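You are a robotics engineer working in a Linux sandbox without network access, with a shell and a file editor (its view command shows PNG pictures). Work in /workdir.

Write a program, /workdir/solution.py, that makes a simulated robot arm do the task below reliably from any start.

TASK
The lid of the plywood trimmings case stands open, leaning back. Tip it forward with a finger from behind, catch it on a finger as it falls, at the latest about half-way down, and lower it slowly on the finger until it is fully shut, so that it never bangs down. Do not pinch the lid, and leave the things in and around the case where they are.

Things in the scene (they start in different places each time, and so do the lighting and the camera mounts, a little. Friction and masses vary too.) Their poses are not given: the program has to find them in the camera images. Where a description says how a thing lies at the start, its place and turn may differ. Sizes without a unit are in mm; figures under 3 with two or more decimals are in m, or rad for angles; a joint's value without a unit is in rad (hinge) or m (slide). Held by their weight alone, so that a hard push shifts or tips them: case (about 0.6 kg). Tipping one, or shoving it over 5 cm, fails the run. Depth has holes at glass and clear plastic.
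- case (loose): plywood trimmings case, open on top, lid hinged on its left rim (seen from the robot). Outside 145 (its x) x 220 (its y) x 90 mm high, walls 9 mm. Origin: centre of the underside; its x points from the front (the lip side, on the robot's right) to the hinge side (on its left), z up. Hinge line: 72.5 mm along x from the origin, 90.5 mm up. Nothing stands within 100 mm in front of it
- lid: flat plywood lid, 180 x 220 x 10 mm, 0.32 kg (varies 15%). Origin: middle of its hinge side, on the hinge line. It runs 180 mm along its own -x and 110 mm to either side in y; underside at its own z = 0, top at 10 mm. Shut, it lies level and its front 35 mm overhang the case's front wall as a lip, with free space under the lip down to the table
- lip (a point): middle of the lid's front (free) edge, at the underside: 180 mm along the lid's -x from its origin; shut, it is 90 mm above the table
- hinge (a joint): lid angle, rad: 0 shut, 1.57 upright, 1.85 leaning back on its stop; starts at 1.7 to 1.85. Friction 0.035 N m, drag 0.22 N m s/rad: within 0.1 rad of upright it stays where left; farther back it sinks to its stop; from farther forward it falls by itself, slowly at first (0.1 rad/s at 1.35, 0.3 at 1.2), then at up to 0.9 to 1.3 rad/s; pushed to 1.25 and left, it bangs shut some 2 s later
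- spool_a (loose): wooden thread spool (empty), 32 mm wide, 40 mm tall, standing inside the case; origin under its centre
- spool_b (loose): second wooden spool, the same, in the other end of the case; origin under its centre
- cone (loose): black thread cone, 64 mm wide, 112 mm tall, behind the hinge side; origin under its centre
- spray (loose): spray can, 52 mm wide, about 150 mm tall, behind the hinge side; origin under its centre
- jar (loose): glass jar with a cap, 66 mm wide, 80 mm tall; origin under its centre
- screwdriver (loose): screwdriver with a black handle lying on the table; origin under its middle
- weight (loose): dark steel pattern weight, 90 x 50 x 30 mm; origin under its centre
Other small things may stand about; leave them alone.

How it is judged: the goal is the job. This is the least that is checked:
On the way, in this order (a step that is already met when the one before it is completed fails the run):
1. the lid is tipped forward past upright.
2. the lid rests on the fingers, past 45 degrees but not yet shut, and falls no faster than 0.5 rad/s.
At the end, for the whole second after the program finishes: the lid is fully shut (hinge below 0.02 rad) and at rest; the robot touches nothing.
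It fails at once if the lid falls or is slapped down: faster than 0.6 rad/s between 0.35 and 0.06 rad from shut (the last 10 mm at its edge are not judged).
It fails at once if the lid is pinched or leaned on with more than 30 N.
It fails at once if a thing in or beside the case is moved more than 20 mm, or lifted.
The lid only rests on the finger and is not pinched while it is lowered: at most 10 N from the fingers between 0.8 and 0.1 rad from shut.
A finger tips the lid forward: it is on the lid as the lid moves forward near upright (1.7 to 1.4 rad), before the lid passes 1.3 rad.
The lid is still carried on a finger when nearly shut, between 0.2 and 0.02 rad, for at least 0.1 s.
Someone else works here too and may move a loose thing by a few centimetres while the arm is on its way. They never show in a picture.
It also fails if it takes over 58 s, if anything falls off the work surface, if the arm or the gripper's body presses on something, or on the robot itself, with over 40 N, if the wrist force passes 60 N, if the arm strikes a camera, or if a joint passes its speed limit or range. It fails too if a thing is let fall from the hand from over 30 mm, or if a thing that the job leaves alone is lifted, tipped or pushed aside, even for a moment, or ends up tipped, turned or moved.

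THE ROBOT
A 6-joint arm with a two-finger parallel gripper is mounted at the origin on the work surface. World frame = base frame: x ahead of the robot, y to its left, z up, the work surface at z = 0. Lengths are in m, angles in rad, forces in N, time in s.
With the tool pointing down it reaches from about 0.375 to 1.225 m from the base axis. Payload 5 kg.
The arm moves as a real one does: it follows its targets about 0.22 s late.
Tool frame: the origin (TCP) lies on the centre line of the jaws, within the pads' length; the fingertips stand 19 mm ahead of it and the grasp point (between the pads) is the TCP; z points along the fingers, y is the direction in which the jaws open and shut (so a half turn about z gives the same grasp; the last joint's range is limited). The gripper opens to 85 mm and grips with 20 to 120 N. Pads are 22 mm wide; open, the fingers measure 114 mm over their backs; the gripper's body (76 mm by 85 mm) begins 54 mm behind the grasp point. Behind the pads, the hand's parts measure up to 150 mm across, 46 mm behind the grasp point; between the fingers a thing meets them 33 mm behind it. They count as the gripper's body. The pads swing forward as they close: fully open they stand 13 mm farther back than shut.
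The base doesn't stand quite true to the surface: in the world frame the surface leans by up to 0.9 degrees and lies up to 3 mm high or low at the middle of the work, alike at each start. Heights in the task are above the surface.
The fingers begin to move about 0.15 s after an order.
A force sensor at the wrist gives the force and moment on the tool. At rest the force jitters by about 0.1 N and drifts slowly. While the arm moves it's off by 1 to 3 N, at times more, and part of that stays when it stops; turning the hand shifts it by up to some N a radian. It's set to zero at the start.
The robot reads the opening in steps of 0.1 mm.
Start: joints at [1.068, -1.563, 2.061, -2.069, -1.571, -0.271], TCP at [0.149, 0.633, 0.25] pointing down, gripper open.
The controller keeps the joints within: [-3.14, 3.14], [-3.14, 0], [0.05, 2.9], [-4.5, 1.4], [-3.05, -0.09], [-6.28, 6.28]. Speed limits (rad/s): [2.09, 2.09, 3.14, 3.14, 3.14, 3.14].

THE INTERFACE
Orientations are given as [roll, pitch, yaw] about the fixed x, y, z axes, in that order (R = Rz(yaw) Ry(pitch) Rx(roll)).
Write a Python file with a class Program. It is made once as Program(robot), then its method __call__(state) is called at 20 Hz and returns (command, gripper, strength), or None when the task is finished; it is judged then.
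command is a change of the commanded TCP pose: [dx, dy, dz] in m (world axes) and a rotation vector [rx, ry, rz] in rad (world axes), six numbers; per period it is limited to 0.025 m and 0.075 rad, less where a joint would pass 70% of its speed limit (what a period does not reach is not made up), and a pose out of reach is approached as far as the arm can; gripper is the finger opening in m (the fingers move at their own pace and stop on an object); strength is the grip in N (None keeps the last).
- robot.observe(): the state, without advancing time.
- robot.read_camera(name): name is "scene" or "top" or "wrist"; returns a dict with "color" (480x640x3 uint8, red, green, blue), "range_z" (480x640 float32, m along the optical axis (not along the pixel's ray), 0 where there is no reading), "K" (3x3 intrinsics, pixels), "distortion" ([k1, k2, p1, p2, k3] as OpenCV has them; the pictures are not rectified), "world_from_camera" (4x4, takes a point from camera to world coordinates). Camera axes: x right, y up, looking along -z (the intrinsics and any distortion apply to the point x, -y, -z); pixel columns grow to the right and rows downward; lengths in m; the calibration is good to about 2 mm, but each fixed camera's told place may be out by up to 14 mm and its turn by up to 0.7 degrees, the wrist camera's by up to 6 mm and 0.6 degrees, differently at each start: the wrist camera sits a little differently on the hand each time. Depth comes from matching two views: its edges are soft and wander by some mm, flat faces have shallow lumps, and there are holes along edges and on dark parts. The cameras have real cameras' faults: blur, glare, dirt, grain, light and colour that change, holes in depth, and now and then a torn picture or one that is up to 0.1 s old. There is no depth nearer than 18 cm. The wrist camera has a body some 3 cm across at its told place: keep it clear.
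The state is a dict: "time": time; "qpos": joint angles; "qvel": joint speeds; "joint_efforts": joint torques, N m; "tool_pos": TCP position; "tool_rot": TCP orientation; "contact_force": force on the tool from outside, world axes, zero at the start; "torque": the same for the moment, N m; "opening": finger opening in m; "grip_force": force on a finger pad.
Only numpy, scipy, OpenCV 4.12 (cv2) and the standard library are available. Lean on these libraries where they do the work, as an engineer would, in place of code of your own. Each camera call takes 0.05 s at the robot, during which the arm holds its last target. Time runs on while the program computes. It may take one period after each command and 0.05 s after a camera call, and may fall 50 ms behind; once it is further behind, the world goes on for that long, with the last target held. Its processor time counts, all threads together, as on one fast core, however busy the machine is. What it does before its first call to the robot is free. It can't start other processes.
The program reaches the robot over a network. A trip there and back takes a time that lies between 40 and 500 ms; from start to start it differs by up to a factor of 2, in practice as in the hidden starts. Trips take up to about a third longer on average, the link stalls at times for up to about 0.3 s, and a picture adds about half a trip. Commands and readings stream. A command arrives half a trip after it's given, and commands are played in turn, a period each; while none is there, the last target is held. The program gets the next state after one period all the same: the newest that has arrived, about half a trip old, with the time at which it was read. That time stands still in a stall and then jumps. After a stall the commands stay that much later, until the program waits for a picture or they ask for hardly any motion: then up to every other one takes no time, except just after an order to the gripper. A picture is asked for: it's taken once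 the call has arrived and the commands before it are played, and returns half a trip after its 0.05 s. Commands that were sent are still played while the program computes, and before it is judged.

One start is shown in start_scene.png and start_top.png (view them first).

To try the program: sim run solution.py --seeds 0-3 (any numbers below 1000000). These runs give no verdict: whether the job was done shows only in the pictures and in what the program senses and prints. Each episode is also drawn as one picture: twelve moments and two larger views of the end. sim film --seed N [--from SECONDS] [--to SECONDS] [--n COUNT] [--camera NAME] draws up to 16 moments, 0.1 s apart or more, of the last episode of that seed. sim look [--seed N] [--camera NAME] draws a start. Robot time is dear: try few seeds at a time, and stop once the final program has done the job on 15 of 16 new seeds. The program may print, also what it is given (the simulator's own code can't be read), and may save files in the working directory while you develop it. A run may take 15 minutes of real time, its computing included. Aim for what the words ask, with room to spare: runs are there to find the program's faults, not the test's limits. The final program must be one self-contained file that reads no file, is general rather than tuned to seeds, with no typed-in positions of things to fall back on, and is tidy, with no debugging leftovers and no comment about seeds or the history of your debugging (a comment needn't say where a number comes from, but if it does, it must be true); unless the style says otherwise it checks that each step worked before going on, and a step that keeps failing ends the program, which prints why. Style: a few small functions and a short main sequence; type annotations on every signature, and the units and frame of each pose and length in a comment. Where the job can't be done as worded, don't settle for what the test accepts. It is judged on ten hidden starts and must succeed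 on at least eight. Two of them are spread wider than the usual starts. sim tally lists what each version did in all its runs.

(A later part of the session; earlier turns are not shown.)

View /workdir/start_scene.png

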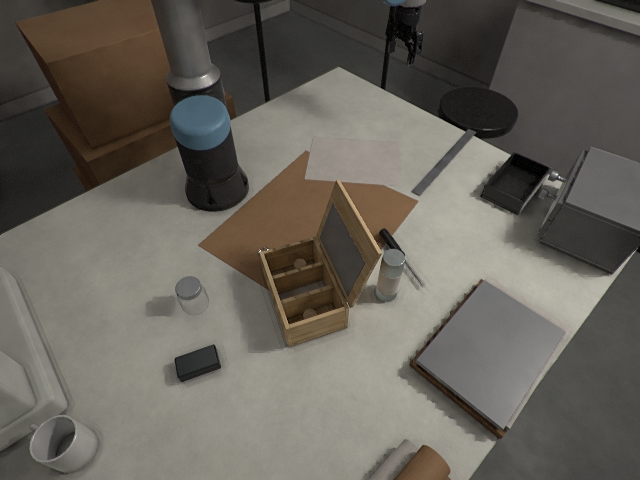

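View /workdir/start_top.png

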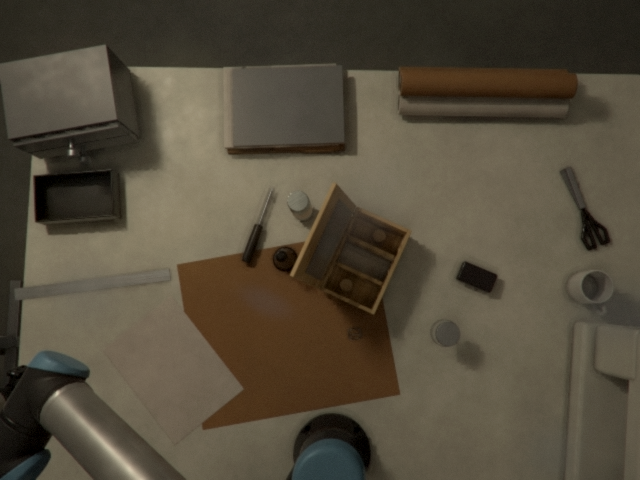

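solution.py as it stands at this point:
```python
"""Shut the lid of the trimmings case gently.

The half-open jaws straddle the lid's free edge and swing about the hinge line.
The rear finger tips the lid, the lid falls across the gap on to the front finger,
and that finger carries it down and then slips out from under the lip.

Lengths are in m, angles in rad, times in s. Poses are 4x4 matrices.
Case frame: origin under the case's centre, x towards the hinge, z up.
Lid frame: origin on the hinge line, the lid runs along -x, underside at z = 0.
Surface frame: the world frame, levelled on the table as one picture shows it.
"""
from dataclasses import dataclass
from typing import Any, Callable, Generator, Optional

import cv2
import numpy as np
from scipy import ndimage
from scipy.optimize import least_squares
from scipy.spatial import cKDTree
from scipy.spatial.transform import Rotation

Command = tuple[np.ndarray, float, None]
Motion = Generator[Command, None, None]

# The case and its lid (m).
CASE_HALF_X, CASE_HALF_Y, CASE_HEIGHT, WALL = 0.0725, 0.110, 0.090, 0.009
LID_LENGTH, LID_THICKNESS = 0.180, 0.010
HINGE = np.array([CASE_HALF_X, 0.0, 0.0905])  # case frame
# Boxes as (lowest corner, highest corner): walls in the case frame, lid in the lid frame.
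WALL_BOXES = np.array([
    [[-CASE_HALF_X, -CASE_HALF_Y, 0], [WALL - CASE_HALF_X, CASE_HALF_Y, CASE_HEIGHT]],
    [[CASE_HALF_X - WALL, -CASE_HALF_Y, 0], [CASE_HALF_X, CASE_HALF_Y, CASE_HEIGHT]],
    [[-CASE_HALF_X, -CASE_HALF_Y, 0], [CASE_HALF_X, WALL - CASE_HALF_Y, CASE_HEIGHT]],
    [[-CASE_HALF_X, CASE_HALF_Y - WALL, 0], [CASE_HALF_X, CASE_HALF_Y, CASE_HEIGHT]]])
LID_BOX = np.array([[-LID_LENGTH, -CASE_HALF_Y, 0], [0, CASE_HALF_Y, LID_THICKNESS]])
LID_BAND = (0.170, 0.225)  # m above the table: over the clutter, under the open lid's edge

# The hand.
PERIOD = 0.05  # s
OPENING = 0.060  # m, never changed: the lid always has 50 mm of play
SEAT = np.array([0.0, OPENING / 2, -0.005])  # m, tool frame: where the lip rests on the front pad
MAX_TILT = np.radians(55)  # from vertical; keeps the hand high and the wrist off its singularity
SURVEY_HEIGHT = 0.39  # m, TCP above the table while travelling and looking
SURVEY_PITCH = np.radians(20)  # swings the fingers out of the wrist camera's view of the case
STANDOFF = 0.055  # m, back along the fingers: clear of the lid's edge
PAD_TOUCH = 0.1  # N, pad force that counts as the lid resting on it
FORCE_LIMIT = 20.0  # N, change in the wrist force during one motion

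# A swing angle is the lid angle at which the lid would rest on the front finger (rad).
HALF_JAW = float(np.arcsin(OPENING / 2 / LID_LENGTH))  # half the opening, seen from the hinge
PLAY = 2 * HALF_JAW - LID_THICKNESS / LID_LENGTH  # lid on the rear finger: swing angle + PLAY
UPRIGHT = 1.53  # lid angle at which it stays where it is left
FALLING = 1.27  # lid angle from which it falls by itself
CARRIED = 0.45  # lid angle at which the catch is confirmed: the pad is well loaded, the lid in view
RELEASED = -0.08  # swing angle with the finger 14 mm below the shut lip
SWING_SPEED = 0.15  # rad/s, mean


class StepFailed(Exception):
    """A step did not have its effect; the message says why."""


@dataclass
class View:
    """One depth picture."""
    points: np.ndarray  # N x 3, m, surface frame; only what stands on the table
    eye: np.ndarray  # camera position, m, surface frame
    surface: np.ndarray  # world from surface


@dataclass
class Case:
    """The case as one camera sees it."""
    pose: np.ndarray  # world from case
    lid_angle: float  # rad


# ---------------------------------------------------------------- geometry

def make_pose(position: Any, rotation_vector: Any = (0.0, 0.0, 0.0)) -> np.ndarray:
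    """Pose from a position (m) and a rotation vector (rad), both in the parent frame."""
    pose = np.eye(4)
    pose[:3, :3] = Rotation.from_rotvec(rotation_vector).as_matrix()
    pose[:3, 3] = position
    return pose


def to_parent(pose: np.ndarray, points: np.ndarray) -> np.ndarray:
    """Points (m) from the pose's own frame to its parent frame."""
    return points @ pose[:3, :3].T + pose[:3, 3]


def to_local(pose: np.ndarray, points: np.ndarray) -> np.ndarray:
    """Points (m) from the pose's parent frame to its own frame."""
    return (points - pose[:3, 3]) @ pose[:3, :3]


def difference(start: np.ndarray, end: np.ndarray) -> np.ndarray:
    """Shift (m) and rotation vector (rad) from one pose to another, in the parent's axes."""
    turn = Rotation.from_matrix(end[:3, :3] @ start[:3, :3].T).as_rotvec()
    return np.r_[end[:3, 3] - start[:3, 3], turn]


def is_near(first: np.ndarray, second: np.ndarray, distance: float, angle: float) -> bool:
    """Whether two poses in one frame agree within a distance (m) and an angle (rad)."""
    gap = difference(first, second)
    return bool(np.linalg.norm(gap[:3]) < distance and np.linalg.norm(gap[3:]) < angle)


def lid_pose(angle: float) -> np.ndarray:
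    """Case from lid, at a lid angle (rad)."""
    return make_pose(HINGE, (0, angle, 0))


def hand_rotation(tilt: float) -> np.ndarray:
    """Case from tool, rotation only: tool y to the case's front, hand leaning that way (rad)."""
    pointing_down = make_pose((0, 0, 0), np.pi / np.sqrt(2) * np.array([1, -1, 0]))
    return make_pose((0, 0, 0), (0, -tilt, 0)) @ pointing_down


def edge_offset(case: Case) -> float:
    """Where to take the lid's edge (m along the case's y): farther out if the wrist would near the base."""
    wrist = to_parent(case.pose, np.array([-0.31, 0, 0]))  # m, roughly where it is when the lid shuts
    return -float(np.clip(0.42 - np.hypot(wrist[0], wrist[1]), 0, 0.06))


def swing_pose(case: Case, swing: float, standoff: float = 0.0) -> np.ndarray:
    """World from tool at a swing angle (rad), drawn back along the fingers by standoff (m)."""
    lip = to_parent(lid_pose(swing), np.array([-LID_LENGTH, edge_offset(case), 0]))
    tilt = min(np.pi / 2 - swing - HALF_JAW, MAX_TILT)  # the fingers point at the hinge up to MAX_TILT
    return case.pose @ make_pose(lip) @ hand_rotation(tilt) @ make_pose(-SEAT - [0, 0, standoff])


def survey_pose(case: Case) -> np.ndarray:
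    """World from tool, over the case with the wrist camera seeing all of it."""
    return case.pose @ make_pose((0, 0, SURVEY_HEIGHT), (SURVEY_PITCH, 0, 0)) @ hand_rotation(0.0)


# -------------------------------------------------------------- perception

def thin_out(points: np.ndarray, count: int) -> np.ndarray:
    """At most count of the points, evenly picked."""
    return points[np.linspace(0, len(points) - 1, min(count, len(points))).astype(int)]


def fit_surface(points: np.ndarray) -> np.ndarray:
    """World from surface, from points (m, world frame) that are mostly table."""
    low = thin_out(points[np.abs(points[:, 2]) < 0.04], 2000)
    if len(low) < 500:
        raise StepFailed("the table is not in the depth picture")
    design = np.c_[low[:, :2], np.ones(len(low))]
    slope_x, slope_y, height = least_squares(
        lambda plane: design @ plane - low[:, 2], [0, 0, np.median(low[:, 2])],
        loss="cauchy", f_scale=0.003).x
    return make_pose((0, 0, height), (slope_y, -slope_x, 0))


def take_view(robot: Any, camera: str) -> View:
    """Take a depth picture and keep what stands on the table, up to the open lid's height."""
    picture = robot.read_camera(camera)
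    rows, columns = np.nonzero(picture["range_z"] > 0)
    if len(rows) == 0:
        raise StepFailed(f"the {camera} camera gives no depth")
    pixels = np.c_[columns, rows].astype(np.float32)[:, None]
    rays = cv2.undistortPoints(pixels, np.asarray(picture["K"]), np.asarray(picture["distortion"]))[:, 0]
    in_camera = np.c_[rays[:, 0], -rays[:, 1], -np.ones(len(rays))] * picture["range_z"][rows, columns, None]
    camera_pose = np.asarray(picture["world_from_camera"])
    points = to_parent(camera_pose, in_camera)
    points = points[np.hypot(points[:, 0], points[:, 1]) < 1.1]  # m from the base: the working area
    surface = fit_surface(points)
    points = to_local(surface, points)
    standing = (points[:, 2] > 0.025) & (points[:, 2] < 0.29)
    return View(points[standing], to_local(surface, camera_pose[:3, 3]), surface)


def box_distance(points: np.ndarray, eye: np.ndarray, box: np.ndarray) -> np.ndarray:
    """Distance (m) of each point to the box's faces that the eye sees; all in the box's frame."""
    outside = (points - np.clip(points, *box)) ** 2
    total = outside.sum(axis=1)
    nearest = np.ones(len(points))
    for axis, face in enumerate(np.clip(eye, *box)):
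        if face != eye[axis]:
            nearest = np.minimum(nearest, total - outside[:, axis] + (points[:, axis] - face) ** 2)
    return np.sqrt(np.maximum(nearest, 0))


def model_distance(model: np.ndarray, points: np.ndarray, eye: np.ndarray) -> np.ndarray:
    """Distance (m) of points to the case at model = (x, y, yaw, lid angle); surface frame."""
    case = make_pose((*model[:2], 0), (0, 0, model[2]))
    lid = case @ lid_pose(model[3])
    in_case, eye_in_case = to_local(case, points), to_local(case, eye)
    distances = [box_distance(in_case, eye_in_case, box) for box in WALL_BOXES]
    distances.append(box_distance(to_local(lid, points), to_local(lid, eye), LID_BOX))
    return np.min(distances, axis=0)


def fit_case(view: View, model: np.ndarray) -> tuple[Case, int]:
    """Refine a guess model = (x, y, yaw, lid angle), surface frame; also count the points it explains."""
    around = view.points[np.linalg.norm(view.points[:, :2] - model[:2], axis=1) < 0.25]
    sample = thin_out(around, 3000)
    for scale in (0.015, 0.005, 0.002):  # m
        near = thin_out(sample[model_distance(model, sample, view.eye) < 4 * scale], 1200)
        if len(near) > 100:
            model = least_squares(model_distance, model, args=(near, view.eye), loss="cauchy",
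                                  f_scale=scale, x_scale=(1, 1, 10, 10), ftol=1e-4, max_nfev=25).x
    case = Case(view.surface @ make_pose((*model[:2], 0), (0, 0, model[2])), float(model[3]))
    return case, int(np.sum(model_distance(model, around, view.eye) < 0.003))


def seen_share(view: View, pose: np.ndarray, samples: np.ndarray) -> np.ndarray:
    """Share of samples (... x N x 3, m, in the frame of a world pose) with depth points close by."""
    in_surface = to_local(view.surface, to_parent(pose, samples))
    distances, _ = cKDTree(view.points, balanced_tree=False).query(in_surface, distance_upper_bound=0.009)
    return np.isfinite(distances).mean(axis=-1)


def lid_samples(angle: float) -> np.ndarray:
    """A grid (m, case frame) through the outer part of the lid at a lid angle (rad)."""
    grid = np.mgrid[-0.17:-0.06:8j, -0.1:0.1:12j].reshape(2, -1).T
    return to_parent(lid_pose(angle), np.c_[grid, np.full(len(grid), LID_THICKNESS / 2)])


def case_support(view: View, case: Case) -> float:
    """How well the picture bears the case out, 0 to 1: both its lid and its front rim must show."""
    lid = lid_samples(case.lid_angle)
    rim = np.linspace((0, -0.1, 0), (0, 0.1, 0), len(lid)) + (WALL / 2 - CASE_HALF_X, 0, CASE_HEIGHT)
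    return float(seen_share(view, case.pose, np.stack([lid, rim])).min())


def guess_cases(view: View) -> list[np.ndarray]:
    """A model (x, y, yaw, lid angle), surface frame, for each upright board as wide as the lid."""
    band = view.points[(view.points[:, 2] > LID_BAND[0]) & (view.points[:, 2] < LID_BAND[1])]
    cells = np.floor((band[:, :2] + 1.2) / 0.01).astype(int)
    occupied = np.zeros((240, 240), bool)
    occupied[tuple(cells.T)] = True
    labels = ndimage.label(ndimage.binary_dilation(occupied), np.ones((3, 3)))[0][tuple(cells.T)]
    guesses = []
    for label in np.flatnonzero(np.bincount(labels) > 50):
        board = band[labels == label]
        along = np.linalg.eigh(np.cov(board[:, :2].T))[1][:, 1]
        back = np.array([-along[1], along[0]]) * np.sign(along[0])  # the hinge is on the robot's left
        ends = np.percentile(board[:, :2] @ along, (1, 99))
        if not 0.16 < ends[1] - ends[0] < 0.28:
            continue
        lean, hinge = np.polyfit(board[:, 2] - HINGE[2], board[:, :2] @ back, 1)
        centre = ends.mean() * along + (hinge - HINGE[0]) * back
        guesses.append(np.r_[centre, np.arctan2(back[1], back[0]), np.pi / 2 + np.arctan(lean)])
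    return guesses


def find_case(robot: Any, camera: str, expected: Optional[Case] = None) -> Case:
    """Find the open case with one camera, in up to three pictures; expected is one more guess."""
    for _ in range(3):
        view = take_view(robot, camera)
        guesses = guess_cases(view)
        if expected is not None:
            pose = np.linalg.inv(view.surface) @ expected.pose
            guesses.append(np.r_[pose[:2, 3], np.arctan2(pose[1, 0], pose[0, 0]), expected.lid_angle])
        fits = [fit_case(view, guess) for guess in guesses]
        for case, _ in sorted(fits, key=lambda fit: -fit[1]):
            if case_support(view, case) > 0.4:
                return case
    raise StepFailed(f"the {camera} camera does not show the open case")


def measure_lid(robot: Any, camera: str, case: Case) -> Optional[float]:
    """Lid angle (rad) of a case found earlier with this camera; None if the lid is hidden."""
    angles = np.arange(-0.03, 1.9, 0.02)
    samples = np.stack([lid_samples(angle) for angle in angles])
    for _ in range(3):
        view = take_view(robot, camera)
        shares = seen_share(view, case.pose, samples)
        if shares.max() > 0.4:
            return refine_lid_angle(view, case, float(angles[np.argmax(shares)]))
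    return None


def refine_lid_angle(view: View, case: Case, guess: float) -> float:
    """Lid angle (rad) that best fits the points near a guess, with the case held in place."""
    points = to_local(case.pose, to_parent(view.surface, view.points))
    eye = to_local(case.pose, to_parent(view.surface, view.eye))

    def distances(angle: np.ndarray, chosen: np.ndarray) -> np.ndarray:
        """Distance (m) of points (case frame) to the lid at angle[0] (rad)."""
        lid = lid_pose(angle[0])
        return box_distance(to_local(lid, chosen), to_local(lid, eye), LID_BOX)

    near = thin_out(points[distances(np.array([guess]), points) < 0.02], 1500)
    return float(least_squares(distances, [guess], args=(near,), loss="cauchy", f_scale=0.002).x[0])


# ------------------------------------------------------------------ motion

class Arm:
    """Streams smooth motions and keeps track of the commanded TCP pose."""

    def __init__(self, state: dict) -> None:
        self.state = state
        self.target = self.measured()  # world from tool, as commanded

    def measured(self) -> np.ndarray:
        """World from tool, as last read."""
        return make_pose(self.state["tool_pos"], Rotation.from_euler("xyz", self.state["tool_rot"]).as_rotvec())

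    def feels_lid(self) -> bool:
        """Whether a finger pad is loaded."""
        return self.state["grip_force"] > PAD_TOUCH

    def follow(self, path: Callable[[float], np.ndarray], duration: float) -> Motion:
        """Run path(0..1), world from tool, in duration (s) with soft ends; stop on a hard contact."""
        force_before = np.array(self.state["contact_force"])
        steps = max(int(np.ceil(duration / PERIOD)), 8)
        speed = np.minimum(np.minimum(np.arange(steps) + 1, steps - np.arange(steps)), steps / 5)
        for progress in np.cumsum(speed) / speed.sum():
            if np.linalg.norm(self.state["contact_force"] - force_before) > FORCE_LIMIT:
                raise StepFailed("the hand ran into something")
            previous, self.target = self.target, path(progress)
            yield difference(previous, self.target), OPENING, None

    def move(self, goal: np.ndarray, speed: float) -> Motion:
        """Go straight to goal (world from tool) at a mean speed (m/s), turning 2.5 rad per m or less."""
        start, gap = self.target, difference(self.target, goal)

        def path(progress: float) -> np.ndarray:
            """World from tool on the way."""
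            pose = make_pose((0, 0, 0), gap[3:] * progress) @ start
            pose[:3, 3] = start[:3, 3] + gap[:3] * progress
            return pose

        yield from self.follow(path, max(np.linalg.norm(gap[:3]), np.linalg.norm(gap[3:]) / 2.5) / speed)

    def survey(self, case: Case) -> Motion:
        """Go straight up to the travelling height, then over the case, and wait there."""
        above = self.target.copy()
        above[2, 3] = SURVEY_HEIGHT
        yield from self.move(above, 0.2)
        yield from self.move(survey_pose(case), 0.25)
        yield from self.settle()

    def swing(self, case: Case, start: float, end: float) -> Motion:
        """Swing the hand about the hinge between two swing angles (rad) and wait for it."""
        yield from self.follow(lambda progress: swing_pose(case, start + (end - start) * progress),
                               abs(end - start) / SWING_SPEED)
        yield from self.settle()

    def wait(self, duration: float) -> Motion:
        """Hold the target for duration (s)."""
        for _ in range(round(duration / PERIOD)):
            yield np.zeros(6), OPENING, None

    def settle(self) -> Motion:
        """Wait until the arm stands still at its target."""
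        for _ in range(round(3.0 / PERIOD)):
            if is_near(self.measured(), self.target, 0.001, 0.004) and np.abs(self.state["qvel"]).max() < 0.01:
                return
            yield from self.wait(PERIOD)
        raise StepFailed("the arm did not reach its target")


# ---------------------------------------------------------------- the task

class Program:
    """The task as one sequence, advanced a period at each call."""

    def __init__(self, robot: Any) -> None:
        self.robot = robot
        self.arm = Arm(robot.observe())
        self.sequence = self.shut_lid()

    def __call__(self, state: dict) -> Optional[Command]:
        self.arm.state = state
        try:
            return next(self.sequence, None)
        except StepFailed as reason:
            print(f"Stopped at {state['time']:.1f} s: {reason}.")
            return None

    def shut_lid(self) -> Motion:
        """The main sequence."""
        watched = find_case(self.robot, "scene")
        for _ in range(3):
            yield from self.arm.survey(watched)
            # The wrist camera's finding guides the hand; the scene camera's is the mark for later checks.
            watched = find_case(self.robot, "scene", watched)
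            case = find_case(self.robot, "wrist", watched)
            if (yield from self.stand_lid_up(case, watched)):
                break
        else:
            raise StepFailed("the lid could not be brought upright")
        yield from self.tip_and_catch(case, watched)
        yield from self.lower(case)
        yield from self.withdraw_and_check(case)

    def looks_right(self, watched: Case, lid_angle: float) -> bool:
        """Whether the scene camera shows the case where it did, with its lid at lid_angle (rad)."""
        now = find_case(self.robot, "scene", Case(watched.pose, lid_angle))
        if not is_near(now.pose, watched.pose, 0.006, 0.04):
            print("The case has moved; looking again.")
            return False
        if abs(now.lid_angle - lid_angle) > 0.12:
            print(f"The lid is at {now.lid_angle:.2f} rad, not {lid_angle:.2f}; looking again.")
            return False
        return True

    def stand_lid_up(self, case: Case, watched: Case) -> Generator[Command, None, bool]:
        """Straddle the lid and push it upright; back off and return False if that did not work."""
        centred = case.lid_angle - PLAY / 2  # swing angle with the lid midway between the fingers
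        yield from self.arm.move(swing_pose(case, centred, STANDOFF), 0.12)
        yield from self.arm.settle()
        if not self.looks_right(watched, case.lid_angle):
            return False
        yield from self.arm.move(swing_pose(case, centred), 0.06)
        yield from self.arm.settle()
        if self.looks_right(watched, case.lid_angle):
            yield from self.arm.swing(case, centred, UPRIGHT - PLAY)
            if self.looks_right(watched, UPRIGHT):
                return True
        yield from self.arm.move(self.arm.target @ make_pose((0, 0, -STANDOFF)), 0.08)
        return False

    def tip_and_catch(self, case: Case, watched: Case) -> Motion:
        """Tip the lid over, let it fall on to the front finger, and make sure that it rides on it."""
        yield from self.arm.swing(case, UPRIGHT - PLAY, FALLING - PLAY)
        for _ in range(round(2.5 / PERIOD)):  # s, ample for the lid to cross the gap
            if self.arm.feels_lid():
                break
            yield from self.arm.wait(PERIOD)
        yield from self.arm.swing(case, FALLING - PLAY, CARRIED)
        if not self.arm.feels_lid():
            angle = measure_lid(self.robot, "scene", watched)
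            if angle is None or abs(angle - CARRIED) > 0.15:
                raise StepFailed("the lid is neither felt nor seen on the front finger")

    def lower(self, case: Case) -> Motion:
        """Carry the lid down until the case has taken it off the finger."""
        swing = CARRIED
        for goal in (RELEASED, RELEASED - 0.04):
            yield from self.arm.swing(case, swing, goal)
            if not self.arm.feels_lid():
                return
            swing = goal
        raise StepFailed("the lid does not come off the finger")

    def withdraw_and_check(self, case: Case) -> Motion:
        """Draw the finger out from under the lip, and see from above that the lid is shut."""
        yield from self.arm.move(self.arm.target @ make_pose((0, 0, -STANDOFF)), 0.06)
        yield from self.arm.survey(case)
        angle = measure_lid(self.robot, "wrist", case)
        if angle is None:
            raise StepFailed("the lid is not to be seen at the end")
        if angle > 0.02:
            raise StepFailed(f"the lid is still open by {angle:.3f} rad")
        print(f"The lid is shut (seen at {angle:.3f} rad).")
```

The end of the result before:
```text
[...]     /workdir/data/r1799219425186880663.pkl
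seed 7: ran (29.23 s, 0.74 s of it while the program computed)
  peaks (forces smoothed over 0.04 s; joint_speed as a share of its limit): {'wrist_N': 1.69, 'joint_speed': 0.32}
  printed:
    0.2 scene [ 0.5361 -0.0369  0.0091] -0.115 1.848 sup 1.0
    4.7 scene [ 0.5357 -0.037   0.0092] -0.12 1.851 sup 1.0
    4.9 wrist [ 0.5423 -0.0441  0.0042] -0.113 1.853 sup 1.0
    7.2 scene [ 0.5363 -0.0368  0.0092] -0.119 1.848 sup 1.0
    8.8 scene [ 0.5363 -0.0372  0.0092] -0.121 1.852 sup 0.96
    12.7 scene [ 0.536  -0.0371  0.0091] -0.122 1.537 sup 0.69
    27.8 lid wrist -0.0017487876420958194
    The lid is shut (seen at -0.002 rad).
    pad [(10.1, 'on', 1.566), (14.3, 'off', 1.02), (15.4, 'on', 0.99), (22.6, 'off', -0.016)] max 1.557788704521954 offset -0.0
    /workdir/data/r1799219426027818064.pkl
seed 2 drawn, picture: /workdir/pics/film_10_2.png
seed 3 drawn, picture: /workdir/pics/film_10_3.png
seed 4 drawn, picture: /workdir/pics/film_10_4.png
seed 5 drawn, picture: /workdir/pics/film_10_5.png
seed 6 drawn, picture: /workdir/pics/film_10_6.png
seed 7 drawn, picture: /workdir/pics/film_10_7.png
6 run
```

```bash
cd /workdir; rm pics/look_*; for s in $(seq 10 39); do f=$(sim look --seed $s --camera top | awk '{print $2}'); cp $f data/look_$s.png; done; python3 -c "
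import cv2,numpy as np
im=[]
for s in range(10,40):
    i=cv2.imread(f'data/look_{s}.png')[110:440,170:490]; i=np.clip(i*(130/i.mean()),0,255).astype('u1').copy(); cv2.putText(i,str(s),(5,25),0,.8,(0,0,255),2); im.append(i)
cv2.imwrite('m.png',np.vstack([np.hstack(im[k:k+6]) for k in range(0,30,6)]))"
```

View /workdir/m.png

View /workdir/pics/film_10_4.png

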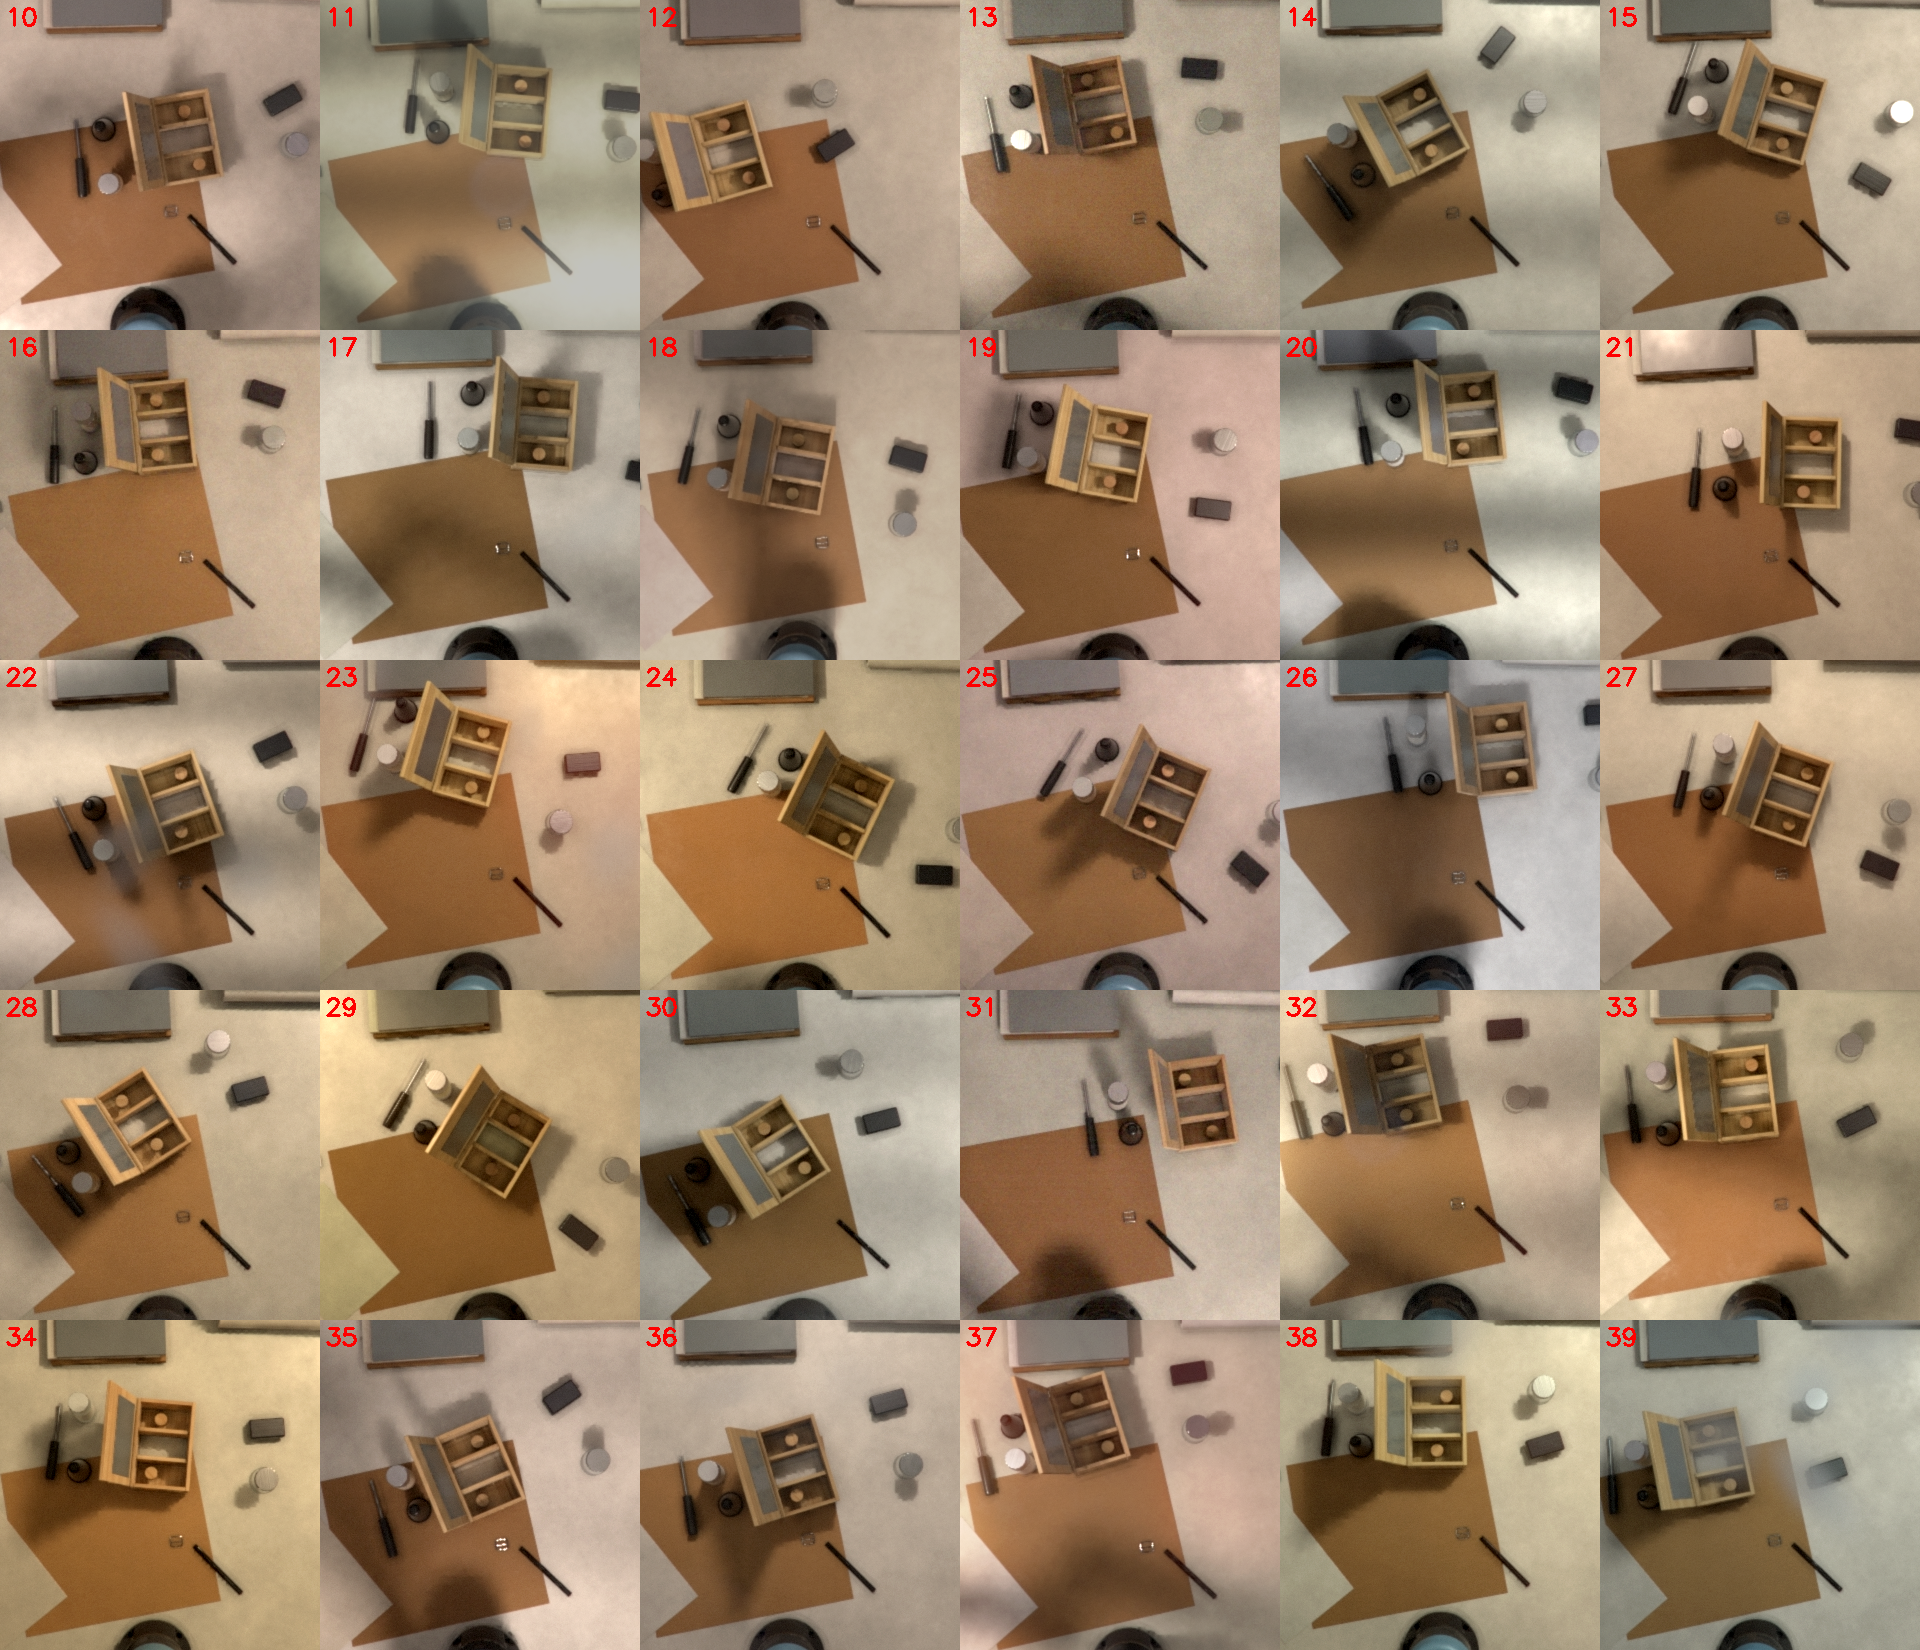

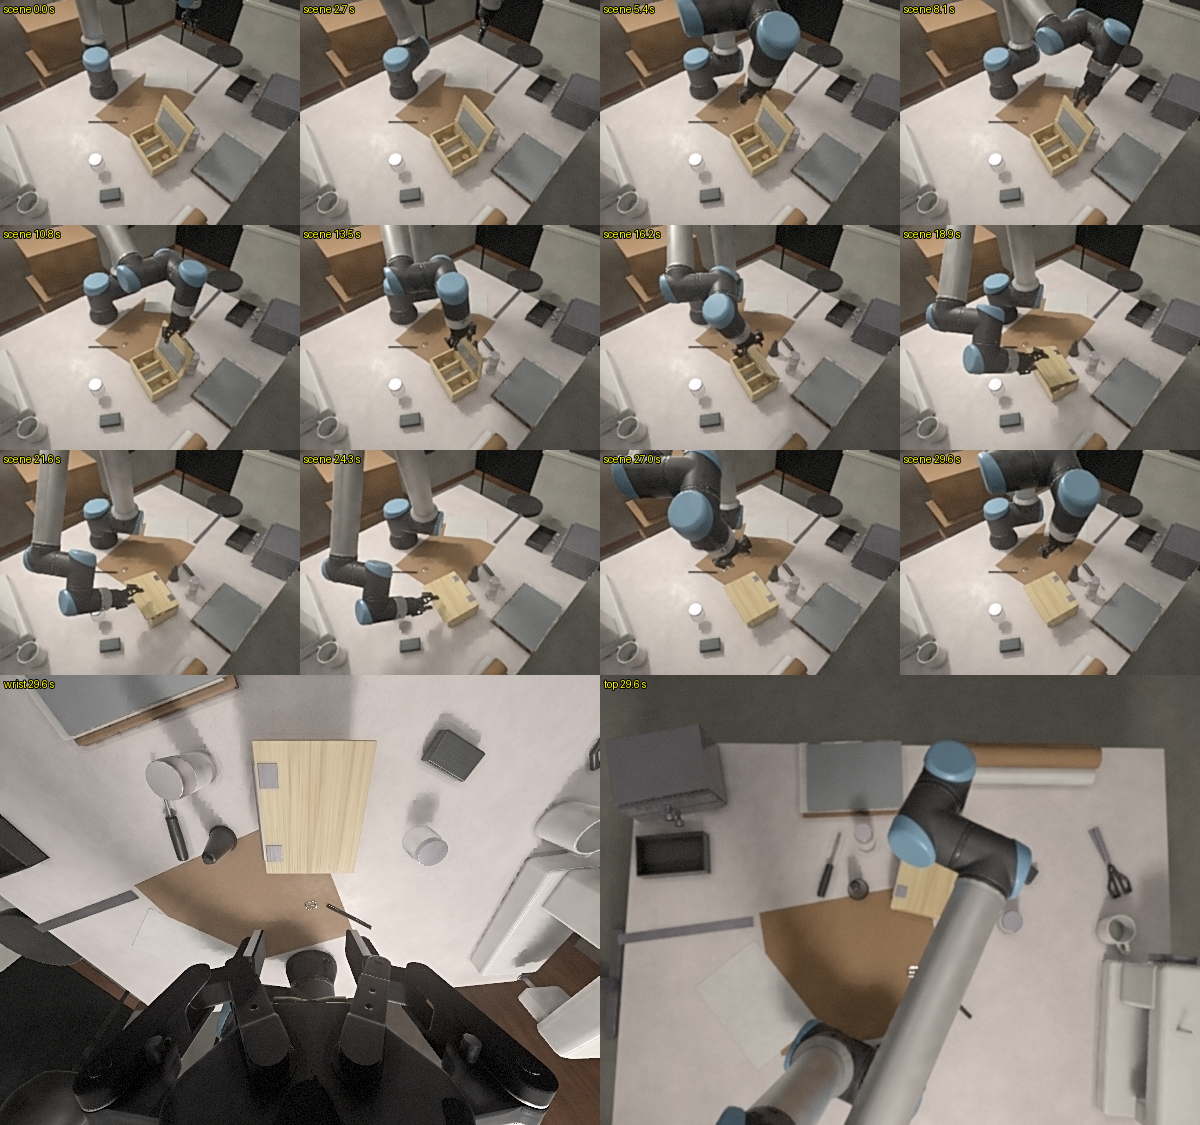

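```bash
cd /workdir; python3 - <<'E'
s=open('solution.py').read()
def rep(a,b):
    global s
    assert s.count(a)==1,a
    s=s.replace(a,b)
rep('''    def survey(self, case: Case) -> Motion:
        """Go straight up to the travelling height, then over the case, and wait there."""
        above = self.target.copy()
        above[2, 3] = SURVEY_HEIGHT
''','''    def survey(self, case: Case, lid_angle: float) -> Motion:
        """Go straight up until clear of the lid at lid_angle (rad), then over the case, and wait there."""
        above = self.target.copy()
        above[2, 3] = HINGE[2] + LID_LENGTH * np.sin(lid_angle) + 0.10  # m, world frame
''')
rep("self.arm.survey(watched)","self.arm.survey(watched, UPRIGHT)")
rep("self.arm.survey(case)","self.arm.survey(case, 0.0)")
rep("TCP above the table while travelling and looking","TCP above the table while the wrist camera looks")
open('solution.py','w').write(s)
E
cat > dev/ik2.py <<'E'
exec(open('dev/ik.py').read().split("for x in")[0])
def pts(q):
    T=S.make_pose((0,0,0),(0,0,np.pi));o=[]
    for i in range(6): T=T@S.make_pose((0,0,d[i]),(0,0,q[i]))@S.make_pose((a[i],0,0),(al[i],0,0));o.append(T[:3,3])
    return np.array(o)
for x,y,yaw in[(.66,-.17,.7),(.66,-.17,-.7),(.66,-.17,0),(.42,.15,-.7),(.42,.15,.7),(.42,0,-.7)]:
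    c=S.Case(S.make_pose((x,y,0),(0,0,np.pi/2+yaw)),1.85);q=q0;Q=[]
    W=S.swing_pose(c,-.08,.055);W[2,3]=.19;g=S.difference(W,S.survey_pose(c));B=[]
    for t in np.linspace(0,1,6): P=S.make_pose((0,0,0),g[3:]*t)@W;P[:3,3]=W[:3,3]+g[:3]*t;B.append(P)
    for P in [S.survey_pose(c),S.swing_pose(c,1.71,.055)]+[S.swing_pose(c,s) for s in np.linspace(1.71,-.08,19)]+B:
        q=least_squares(lambda q:S.difference(fk0(q)@X,P),q).x;Q.append(q)
    Q=np.array(Q);print(x,y,yaw,Q.min(0),Q.max(0),'cam',min(np.linalg.norm(pts(q)-[.87,-.42,.87],axis=1).min() for q in Q).round(2),S.edge_offset(c))
E
python3 dev/ik2.py
cat solution.py dev/tail.py > dev/logged.py
cp dev/logged.py dev/retry.py; cat >> dev/retry.py <<'E'
_lr=Program.looks_right; _n=[0]
def _fake(s,w,a):
    _n[0]+=1
    if _n[0] in (1,4): w=Case(w.pose@make_pose((.03,.02,0)),w.lid_angle)
    return _lr(s,w,a)
Program.looks_right=_fake
E
sim run dev/retry.py --seeds 24-24; sim run dev/logged.py --seeds 28-31;  sim run dev/logged.py --seeds 12-12
```

```text
[[-0.    1.    0.    0.  ]
 [-1.   -0.   -0.    0.  ]
 [-0.   -0.    1.    0.15]
 [ 0.    0.    0.    1.  ]]
[0.15 0.63 0.25]
0.66 -0.17 0.7 [-0.64 -1.81  1.3  -2.4  -1.88 -1.43] [-0.34 -0.9   2.3  -1.02 -1.37 -1.06] cam 0.36 -0.0
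0.66 -0.17 -0.7 [-1.08 -1.55  1.64 -2.14 -1.84 -0.61] [-0.22 -1.31  2.28 -1.41 -0.67  0.5 ] cam 0.33 -0.0
0.66 -0.17 0 [-0.88 -1.57  1.63 -2.17 -1.87 -1.13] [-0.19 -1.08  2.06 -1.3  -0.98 -0.2 ] cam 0.34 -0.0
0.42 0.15 -0.7 [-1.24 -2.29  1.93 -2.16 -1.77 -0.8 ] [ 0.17 -1.56  2.84 -1.37 -0.67  0.89] cam 0.66 -0.06
0.42 0.15 0.7 [-0.45 -2.04  2.02 -2.09 -1.87 -1.32] [ 0.44 -1.33  2.43 -1.3  -1.2  -0.28] cam 0.59 -0.0
0.42 0 -0.7 [-1.37 -2.08  2.02 -2.03 -1.82 -0.95] [-0.07 -1.64  2.66 -1.35 -0.79  0.65] cam 0.57 -0.06
seed 24: ran (41.29 s, 1.99 s of it while the program computed)
  peaks (forces smoothed over 0.04 s; joint_speed as a share of its limit): {'wrist_N': 1.83, 'joint_speed': 0.37}
  printed:
    0.2 scene [ 0.4767 -0.1026 -0.0052] -0.415 1.858 sup 1.0
    4.8 scene [ 0.4761 -0.1025 -0.0054] -0.417 1.859 sup 1.0
    5.0 wrist [ 0.4869 -0.1029 -0.0017] -0.431 1.854 sup 1.0
    7.3 scene [ 0.4765 -0.1024 -0.0052] -0.416 1.855 sup 1.0
    The case has moved; looking again.
    9.3 scene [ 0.4764 -0.1021 -0.0053] -0.418 1.855 sup 1.0
    9.6 wrist [ 0.4872 -0.103  -0.0018] -0.432 1.854 sup 1.0
    11.8 scene [ 0.4764 -0.1024 -0.0053] -0.418 1.856 sup 1.0
    13.4 scene [ 0.4762 -0.1023 -0.0053] -0.42 1.856 sup 0.86
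    17.1 scene [ 0.4765 -0.1023 -0.0053] -0.413 1.555 sup 0.86
    The case has moved; looking again.
    19.7 scene [ 0.4762 -0.1024 -0.0053] -0.419 1.558 sup 1.0
    19.9 wrist [ 0.4873 -0.1027 -0.0018] -0.431 1.552 sup 0.99
    21.9 scene [ 0.4765 -0.1026 -0.0052] -0.418 1.559 sup 0.89
    23.5 scene [ 0.4763 -0.1023 -0.0052] -0.418 1.557 sup 0.7
    25.3 scene [ 0.4766 -0.1026 -0.0054] -0.417 1.558 sup 0.86
    39.9 lid wrist -0.0015571963855715166
    The lid is shut (seen at -0.002 rad).
    pad [(14.9, 'on', 1.536), (17.7, 'off', 1.248), (25.6, 'on', 1.248), (27.1, 'off', 1.012), (28.3, 'on', 0.99), (35.3, 'off', -0.002)] max 0.7474162615835667 offset -0.0
    /workdir/data/r1799219567800209488.pkl
seed 24 drawn, picture: /workdir/pics/film_11_24.png
1 run
seed 28: ran (27.52 s, 0.83 s of it while the program computed)
  peaks (forces smoothed over 0.04 s; joint_speed as a share of its limit): {'wrist_N': 1.74, 'joint_speed': 0.28}
  printed:
    0.2 scene [0.529  0.0663 0.0041] 0.575 1.848 sup 1.0
    4.3 scene [0.5289 0.0662 0.0042] 0.578 1.848 sup 0.99
    4.5 wrist [ 0.5355  0.0545 -0.0001] 0.573 1.853 sup 1.0
    6.9 scene [0.529  0.0664 0.0041] 0.579 1.848 sup 1.0
    8.5 scene [0.5284 0.0662 0.004 ] 0.579 1.845 sup 0.99
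    12.1 scene [0.5292 0.0666 0.0041] 0.579 1.53 sup 0.91
    26.1 lid wrist -0.0016882265129314492
    The lid is shut (seen at -0.002 rad).
    pad [(9.9, 'on', 1.556), (13.8, 'off', 1.028), (14.8, 'on', 0.99), (21.7, 'off', 0.008)] max 0.596616004477255 offset -0.0
    /workdir/data/r1799219593802583086.pkl
seed 29: ran (29.21 s, 0.9 s of it while the program computed)
  peaks (forces smoothed over 0.04 s; joint_speed as a share of its limit): {'wrist_N': 1.73, 'joint_speed': 0.37}
  printed:
    0.2 scene [ 0.473  -0.051  -0.0015] -0.57 1.842 sup 1.0
    4.7 scene [ 0.4728 -0.0506 -0.0015] -0.568 1.854 sup 1.0
    5.0 wrist [ 0.4588 -0.0411  0.0055] -0.565 1.854 sup 1.0
    7.3 scene [ 0.4732 -0.0501 -0.0015] -0.569 1.852 sup 0.96
    8.9 scene [ 0.473  -0.0508 -0.0016] -0.569 1.857 sup 0.83
    12.8 scene [ 0.4734 -0.0502 -0.0015] -0.562 1.525 sup 0.9
    27.8 lid wrist -0.0014888280463632097
    The lid is shut (seen at -0.001 rad).
    pad [(10.4, 'on', 1.578), (14.7, 'off', 1.004), (16.1, 'on', 0.99), (23.4, 'off', -0.02)] max 0.7857456430792809 offset -0.0
    /workdir/data/r1799219593991188851.pkl
seed 30: ran (27.79 s, 0.85 s of it while the program computed)
  peaks (forces smoothed over 0.04 s; joint_speed as a share of its limit): {'wrist_N': 1.69, 'joint_speed': 0.3}
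  printed:
    0.3 scene [ 0.4726  0.0445 -0.0013] 0.535 1.851 sup 1.0
    4.2 scene [ 0.4728  0.0443 -0.0013] 0.533 1.853 sup 0.98
    4.5 wrist [0.4609 0.0384 0.0014] 0.532 1.854 sup 1.0
    6.8 scene [ 0.4722  0.0443 -0.0013] 0.527 1.853 sup 1.0
    8.4 scene [ 0.4725  0.0445 -0.0013] 0.533 1.85 sup 0.98
    12.1 scene [ 0.4726  0.0443 -0.0012] 0.534 1.528 sup 0.89
    26.4 lid wrist -0.00274446649690817
    The lid is shut (seen at -0.003 rad).
    pad [(9.8, 'on', 1.566), (13.8, 'off', 1.028), (14.8, 'on', 0.99), (22.0, 'off', 0.0)] max 0.6140164250973612 offset -0.0
    /workdir/data/r1799219593020227057.pkl
seed 31: ran (28.87 s, 0.74 s of it while the program computed)
  peaks (forces smoothed over 0.04 s; joint_speed as a share of its limit): {'wrist_N': 1.44, 'joint_speed': 0.34}
  printed:
    0.2 scene [ 0.5739 -0.2283  0.0085] 0.175 1.85 sup 1.0
    5.3 scene [ 0.5741 -0.2284  0.0086] 0.175 1.849 sup 0.96
    5.5 wrist [ 0.5826 -0.2331  0.0007] 0.16 1.853 sup 1.0
    7.8 scene [ 0.5737 -0.2281  0.0085] 0.175 1.846 sup 1.0
    9.5 scene [ 0.5739 -0.2282  0.0086] 0.174 1.848 sup 0.94
    13.2 scene [ 0.5739 -0.2278  0.0086] 0.171 1.492 sup 0.64
    27.5 lid wrist 0.0005189973773702926
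    The lid is shut (seen at 0.001 rad).
    pad [(10.6, 'on', 1.602), (14.9, 'off', 1.02), (16.2, 'on', 0.99), (23.0, 'off', 0.026)] max 0.4277269454905763 offset -0.0
    /workdir/data/r1799219594166602966.pkl
seed 28 drawn, picture: /workdir/pics/film_15_28.png
seed 29 drawn, picture: /workdir/pics/film_15_29.png
seed 30 drawn, picture: /workdir/pics/film_15_30.png
seed 31 drawn, picture: /workdir/pics/film_15_31.png
4 run
seed 12: ran (27.6 s, 0.8 s of it while the program computed)
  peaks (forces smoothed over 0.04 s; joint_speed as a share of its limit): {'wrist_N': 1.99, 'joint_speed': 0.29}
  printed:
    0.2 scene [ 0.4675  0.153  -0.009 ] 0.29 1.851 sup 1.0
    3.8 scene [ 0.4679  0.1529 -0.0089] 0.286 1.849 sup 0.99
    4.0 wrist [0.4672 0.1546 0.0063] 0.279 1.853 sup 1.0
    6.3 scene [ 0.4674  0.153  -0.009 ] 0.285 1.85 sup 1.0
    8.0 scene [ 0.4678  0.1534 -0.009 ] 0.287 1.848 sup 0.98
    11.6 scene [ 0.4672  0.1529 -0.0088] 0.285 1.532 sup 0.89
    26.2 lid wrist -0.003323939433978651
    The lid is shut (seen at -0.003 rad).
    pad [(9.3, 'on', 1.574), (13.4, 'off', 1.006), (14.8, 'on', 0.99), (21.9, 'off', -0.02)] max 0.8531439676880836 offset -0.0
    /workdir/data/r1799219618573579774.pkl
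seed 12 drawn, picture: /workdir/pics/film_16_12.png
1 run
```

```bash
cd /workdir; python3 - <<'E'
s=open('solution.py').read()
def rep(a,b):
    global s
    assert s.count(a)==1,a
    s=s.replace(a,b)
def between(a,b,new):
    global s
    i=s.index(a); j=s.index(b,i) if b else len(s)
    s=s[:i]+new+s[j:]
rep("UPRIGHT = 1.53 ","UPRIGHT = 1.57 ")
between("    def shut_lid(","        for _ in range(round(2.5",'''    def shut_lid(self) -> Motion:
        """The main sequence."""
        watched = find_case(self.robot, "scene")
        for _ in range(3):
            yield from self.arm.survey(watched, UPRIGHT)
            # The wrist camera's finding guides the hand; the scene camera's is the mark for later checks.
            watched = find_case(self.robot, "scene", watched)
            case = yield from self.stand_lid_up(find_case(self.robot, "wrist", watched), watched)
            if case is not None:
                break
        else:
            raise StepFailed("the lid could not be brought upright")
        yield from self.tip_and_catch(case, watched)
        yield from self.lower(case)
        yield from self.withdraw_and_check(case)

    def confirm(self, watched: Case, lid_angle: float) -> Optional[float]:
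        """The lid angle (rad) the scene camera sees; None if it is not near lid_angle or the case has moved."""
        now = find_case(self.robot, "scene", Case(watched.pose, lid_angle))
        if not is_near(now.pose, watched.pose, 0.006, 0.04):
            print("The case has moved; looking again.")
            return None
        if abs(now.lid_angle - lid_angle) > 0.12:
            print(f"The lid is at {now.lid_angle:.2f} rad, not {lid_angle:.2f}; looking again.")
            return None
        return now.lid_angle

    def stand_lid_up(self, case: Case, watched: Case) -> Generator[Command, None, Optional[Case]]:
        """Straddle the lid and push it upright. Returns the case, corrected, or backs off and returns None."""
        centred = case.lid_angle - PLAY / 2  # swing angle with the lid midway between the fingers
        yield from self.arm.move(swing_pose(case, centred, STANDOFF), 0.12)
        yield from self.arm.settle()
        if self.confirm(watched, case.lid_angle) is None:
            return None
        yield from self.arm.move(swing_pose(case, centred), 0.06)
        yield from self.arm.settle()
        if self.confirm(watched, case.lid_angle) is not None:
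            yield from self.arm.swing(case, centred, UPRIGHT - PLAY)
            angle = self.confirm(watched, UPRIGHT)
            if angle is not None:
                # The lid lies on the rear finger, so its angle tells how far off the hinge was believed to be.
                shift = np.clip((UPRIGHT - angle) * LID_LENGTH, -0.012, 0.012)  # m, along the case's x
                return Case(case.pose @ make_pose((shift, 0, 0)), angle)
        yield from self.arm.draw_back()
        return None

    def tip_and_catch(self, case: Case, watched: Case) -> Motion:
        """Tip the lid over, let it fall on to the front finger, and make sure that it rides on it."""
        yield from self.arm.move(swing_pose(case, case.lid_angle - PLAY), 0.04)
        yield from self.arm.swing(case, case.lid_angle - PLAY, FALLING - PLAY)
''')
rep("        yield from self.arm.move(self.arm.target @ make_pose((0, 0, -STANDOFF)), 0.06)\n","        yield from self.arm.draw_back()\n")
rep("    def survey(self",'''    def draw_back(self) -> Motion:
        """Slide the fingers off the lid's edge, along their own length."""
        yield from self.move(self.target @ make_pose((0, 0, -STANDOFF)), 0.06)

    def survey(self''')
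open('solution.py','w').write(s)
E
cat > dev/ik3.py <<'E'
exec(open('dev/ik.py').read().split("for x in")[0])
import pickle,glob
from scipy.spatial import cKDTree
L=pickle.load(open(sorted(glob.glob('data/g*'))[0],'rb'));C=[]
for n,c,st in L[:2]:
    dd=c['range_z'];K=c['K'];T=c['world_from_camera'];v,u=np.mgrid[:480,:640]
    P=(np.stack([(u-K[0,2])/K[0,0]*dd,-(v-K[1,2])/K[1,1]*dd,-dd],-1)@T[:3,:3].T+T[:3,3])[dd>0]
    C.append(P[(P[:,1]<-.48)&(P[:,2]>.04)])
C=np.vstack(C);tr=cKDTree(C)
for h in(.05,.1,.15,.2,.25): m=C[C[:,2]>h];print(h,m.min(0),m.max(0))
def pts(q):
    T=S.make_pose((0,0,0),(0,0,np.pi));F=[]
    for i in range(6): T=T@S.make_pose((0,0,d[i]),(0,0,q[i]))@S.make_pose((a[i],0,0),(al[i],0,0));F.append(T)
    o=[f[:3,3] for f in F];z=F[1][:3,2]
    return np.vstack([np.linspace(o[1]+.039*z,o[2]+.039*z,12),np.linspace(o[2],o[3],4),np.linspace(o[3]-.02*F[3][:3,2],o[4],4),np.linspace(o[4]-.02*F[4][:3,2],o[5],4)])
for x,y,yaw in[(.66,-.25,.6),(.6,-.25,.6),(.66,-.25,0),(.45,-.25,-.6),(.45,-.25,-.3),(.45,-.25,0),(.5,-.2,-.5),(.45,-.15,-.5)]:
    c=S.Case(S.make_pose((x,y,0),(0,0,np.pi/2+yaw)),1.85);q=q0;Q=[]
    W=S.swing_pose(c,-.08,.055);W[2,3]=.19;g=S.difference(W,S.survey_pose(c));B=[S.swing_pose(c,-.08,.055)]
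    for t in np.linspace(0,1,6): P=S.make_pose((0,0,0),g[3:]*t)@W;P[:3,3]=W[:3,3]+g[:3]*t;B.append(P)
    for P in [S.survey_pose(c),S.swing_pose(c,1.71,.055)]+[S.swing_pose(c,s) for s in np.linspace(1.71,-.08,19)]+B:
        q=least_squares(lambda q:S.difference(fk0(q)@X,P),q).x;Q.append(q)
    A=np.vstack([pts(q) for q in Q]);D,i=tr.query(A)
    print(x,y,yaw,'cam',np.linalg.norm(A-[.87,-.42,.87],axis=1).min().round(2),'clutter',D.min().round(3),A[D.argmin()],C[i[D.argmin()]])
E
python3 dev/ik3.py
python3 - <<'E'
import pickle,numpy as np
L=pickle.load(open('/workdir/data/r1799219594166602966.pkl','rb'))
print([(round(s['time'],1),round(s['grip_force'],2)) for s in L['st'] if 16<s['time']<23.3][::3])
E
```

```text
[[-0.    1.    0.    0.  ]
 [-1.   -0.   -0.    0.  ]
 [-0.   -0.    1.    0.15]
 [ 0.    0.    0.    1.  ]]
[0.15 0.63 0.25]
0.05 [-0.08 -0.73  0.05] [ 0.97 -0.48  0.32]
0.1 [-0.03 -0.71  0.1 ] [ 0.95 -0.48  0.32]
0.15 [-0.02 -0.71  0.15] [ 0.35 -0.6   0.32]
0.2 [-0.01 -0.71  0.2 ] [ 0.35 -0.6   0.32]
0.25 [ 0.   -0.67  0.25] [ 0.35 -0.6   0.32]
0.66 -0.25 0.6 cam 0.3 clutter 0.129 [ 0.81 -0.46  0.22] [ 0.89 -0.49  0.13]
0.6 -0.25 0.6 cam 0.33 clutter 0.169 [ 0.77 -0.5   0.25] [ 0.9  -0.53  0.14]
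0.66 -0.25 0 cam 0.29 clutter 0.145 [ 0.47 -0.6   0.34] [ 0.35 -0.64  0.28]
0.45 -0.25 -0.6 cam 0.41 clutter 0.064 [ 0.24 -0.55  0.3 ] [ 0.24 -0.62  0.29]
0.45 -0.25 -0.3 cam 0.41 clutter 0.032 [ 0.34 -0.6   0.3 ] [ 0.33 -0.63  0.3 ]
0.45 -0.25 0 cam 0.42 clutter 0.067 [ 0.26 -0.6   0.38] [ 0.25 -0.63  0.32]
0.5 -0.2 -0.5 cam 0.39 clutter 0.1 [ 0.32 -0.52  0.3 ] [ 0.32 -0.62  0.28]
0.45 -0.15 -0.5 cam 0.45 clutter 0.145 [ 0.27 -0.47  0.3 ] [ 0.28 -0.62  0.27]
[(16.0, 0.0), (16.2, 0.25), (16.3, 0.25), (16.5, 0.22), (16.6, 0.2), (16.8, 0.18), (16.9, 0.17), (17.1, 0.17), (17.2, 0.17), (17.4, 0.18), (17.5, 0.2), (17.7, 0.21), (17.8, 0.22), (18.0, 0.23), (18.1, 0.24), (18.3, 0.25), (18.4, 0.26), (18.6, 0.27), (18.7, 0.28), (18.9, 0.29), (19.0, 0.3), (19.2, 0.31), (19.3, 0.32), (19.5, 0.34), (19.6, 0.36), (19.8, 0.38), (19.9, 0.4), (20.1, 0.42), (20.2, 0.42), (20.4, 0.42), (20.5, 0.4), (20.7, 0.39), (20.8, 0.37), (21.0, 0.35), (21.1, 0.34), (21.3, 0.34), (21.4, 0.34), (21.6, 0.34), (21.7, 0.34), (21.9, 0.34), (22.0, 0.34), (22.2, 0.34), (22.3, 0.34), (22.5, 0.34), (22.6, 0.34), (22.8, 0.34), (22.9, 0.34), (23.1, 0.0), (23.2, 0.0)]
```

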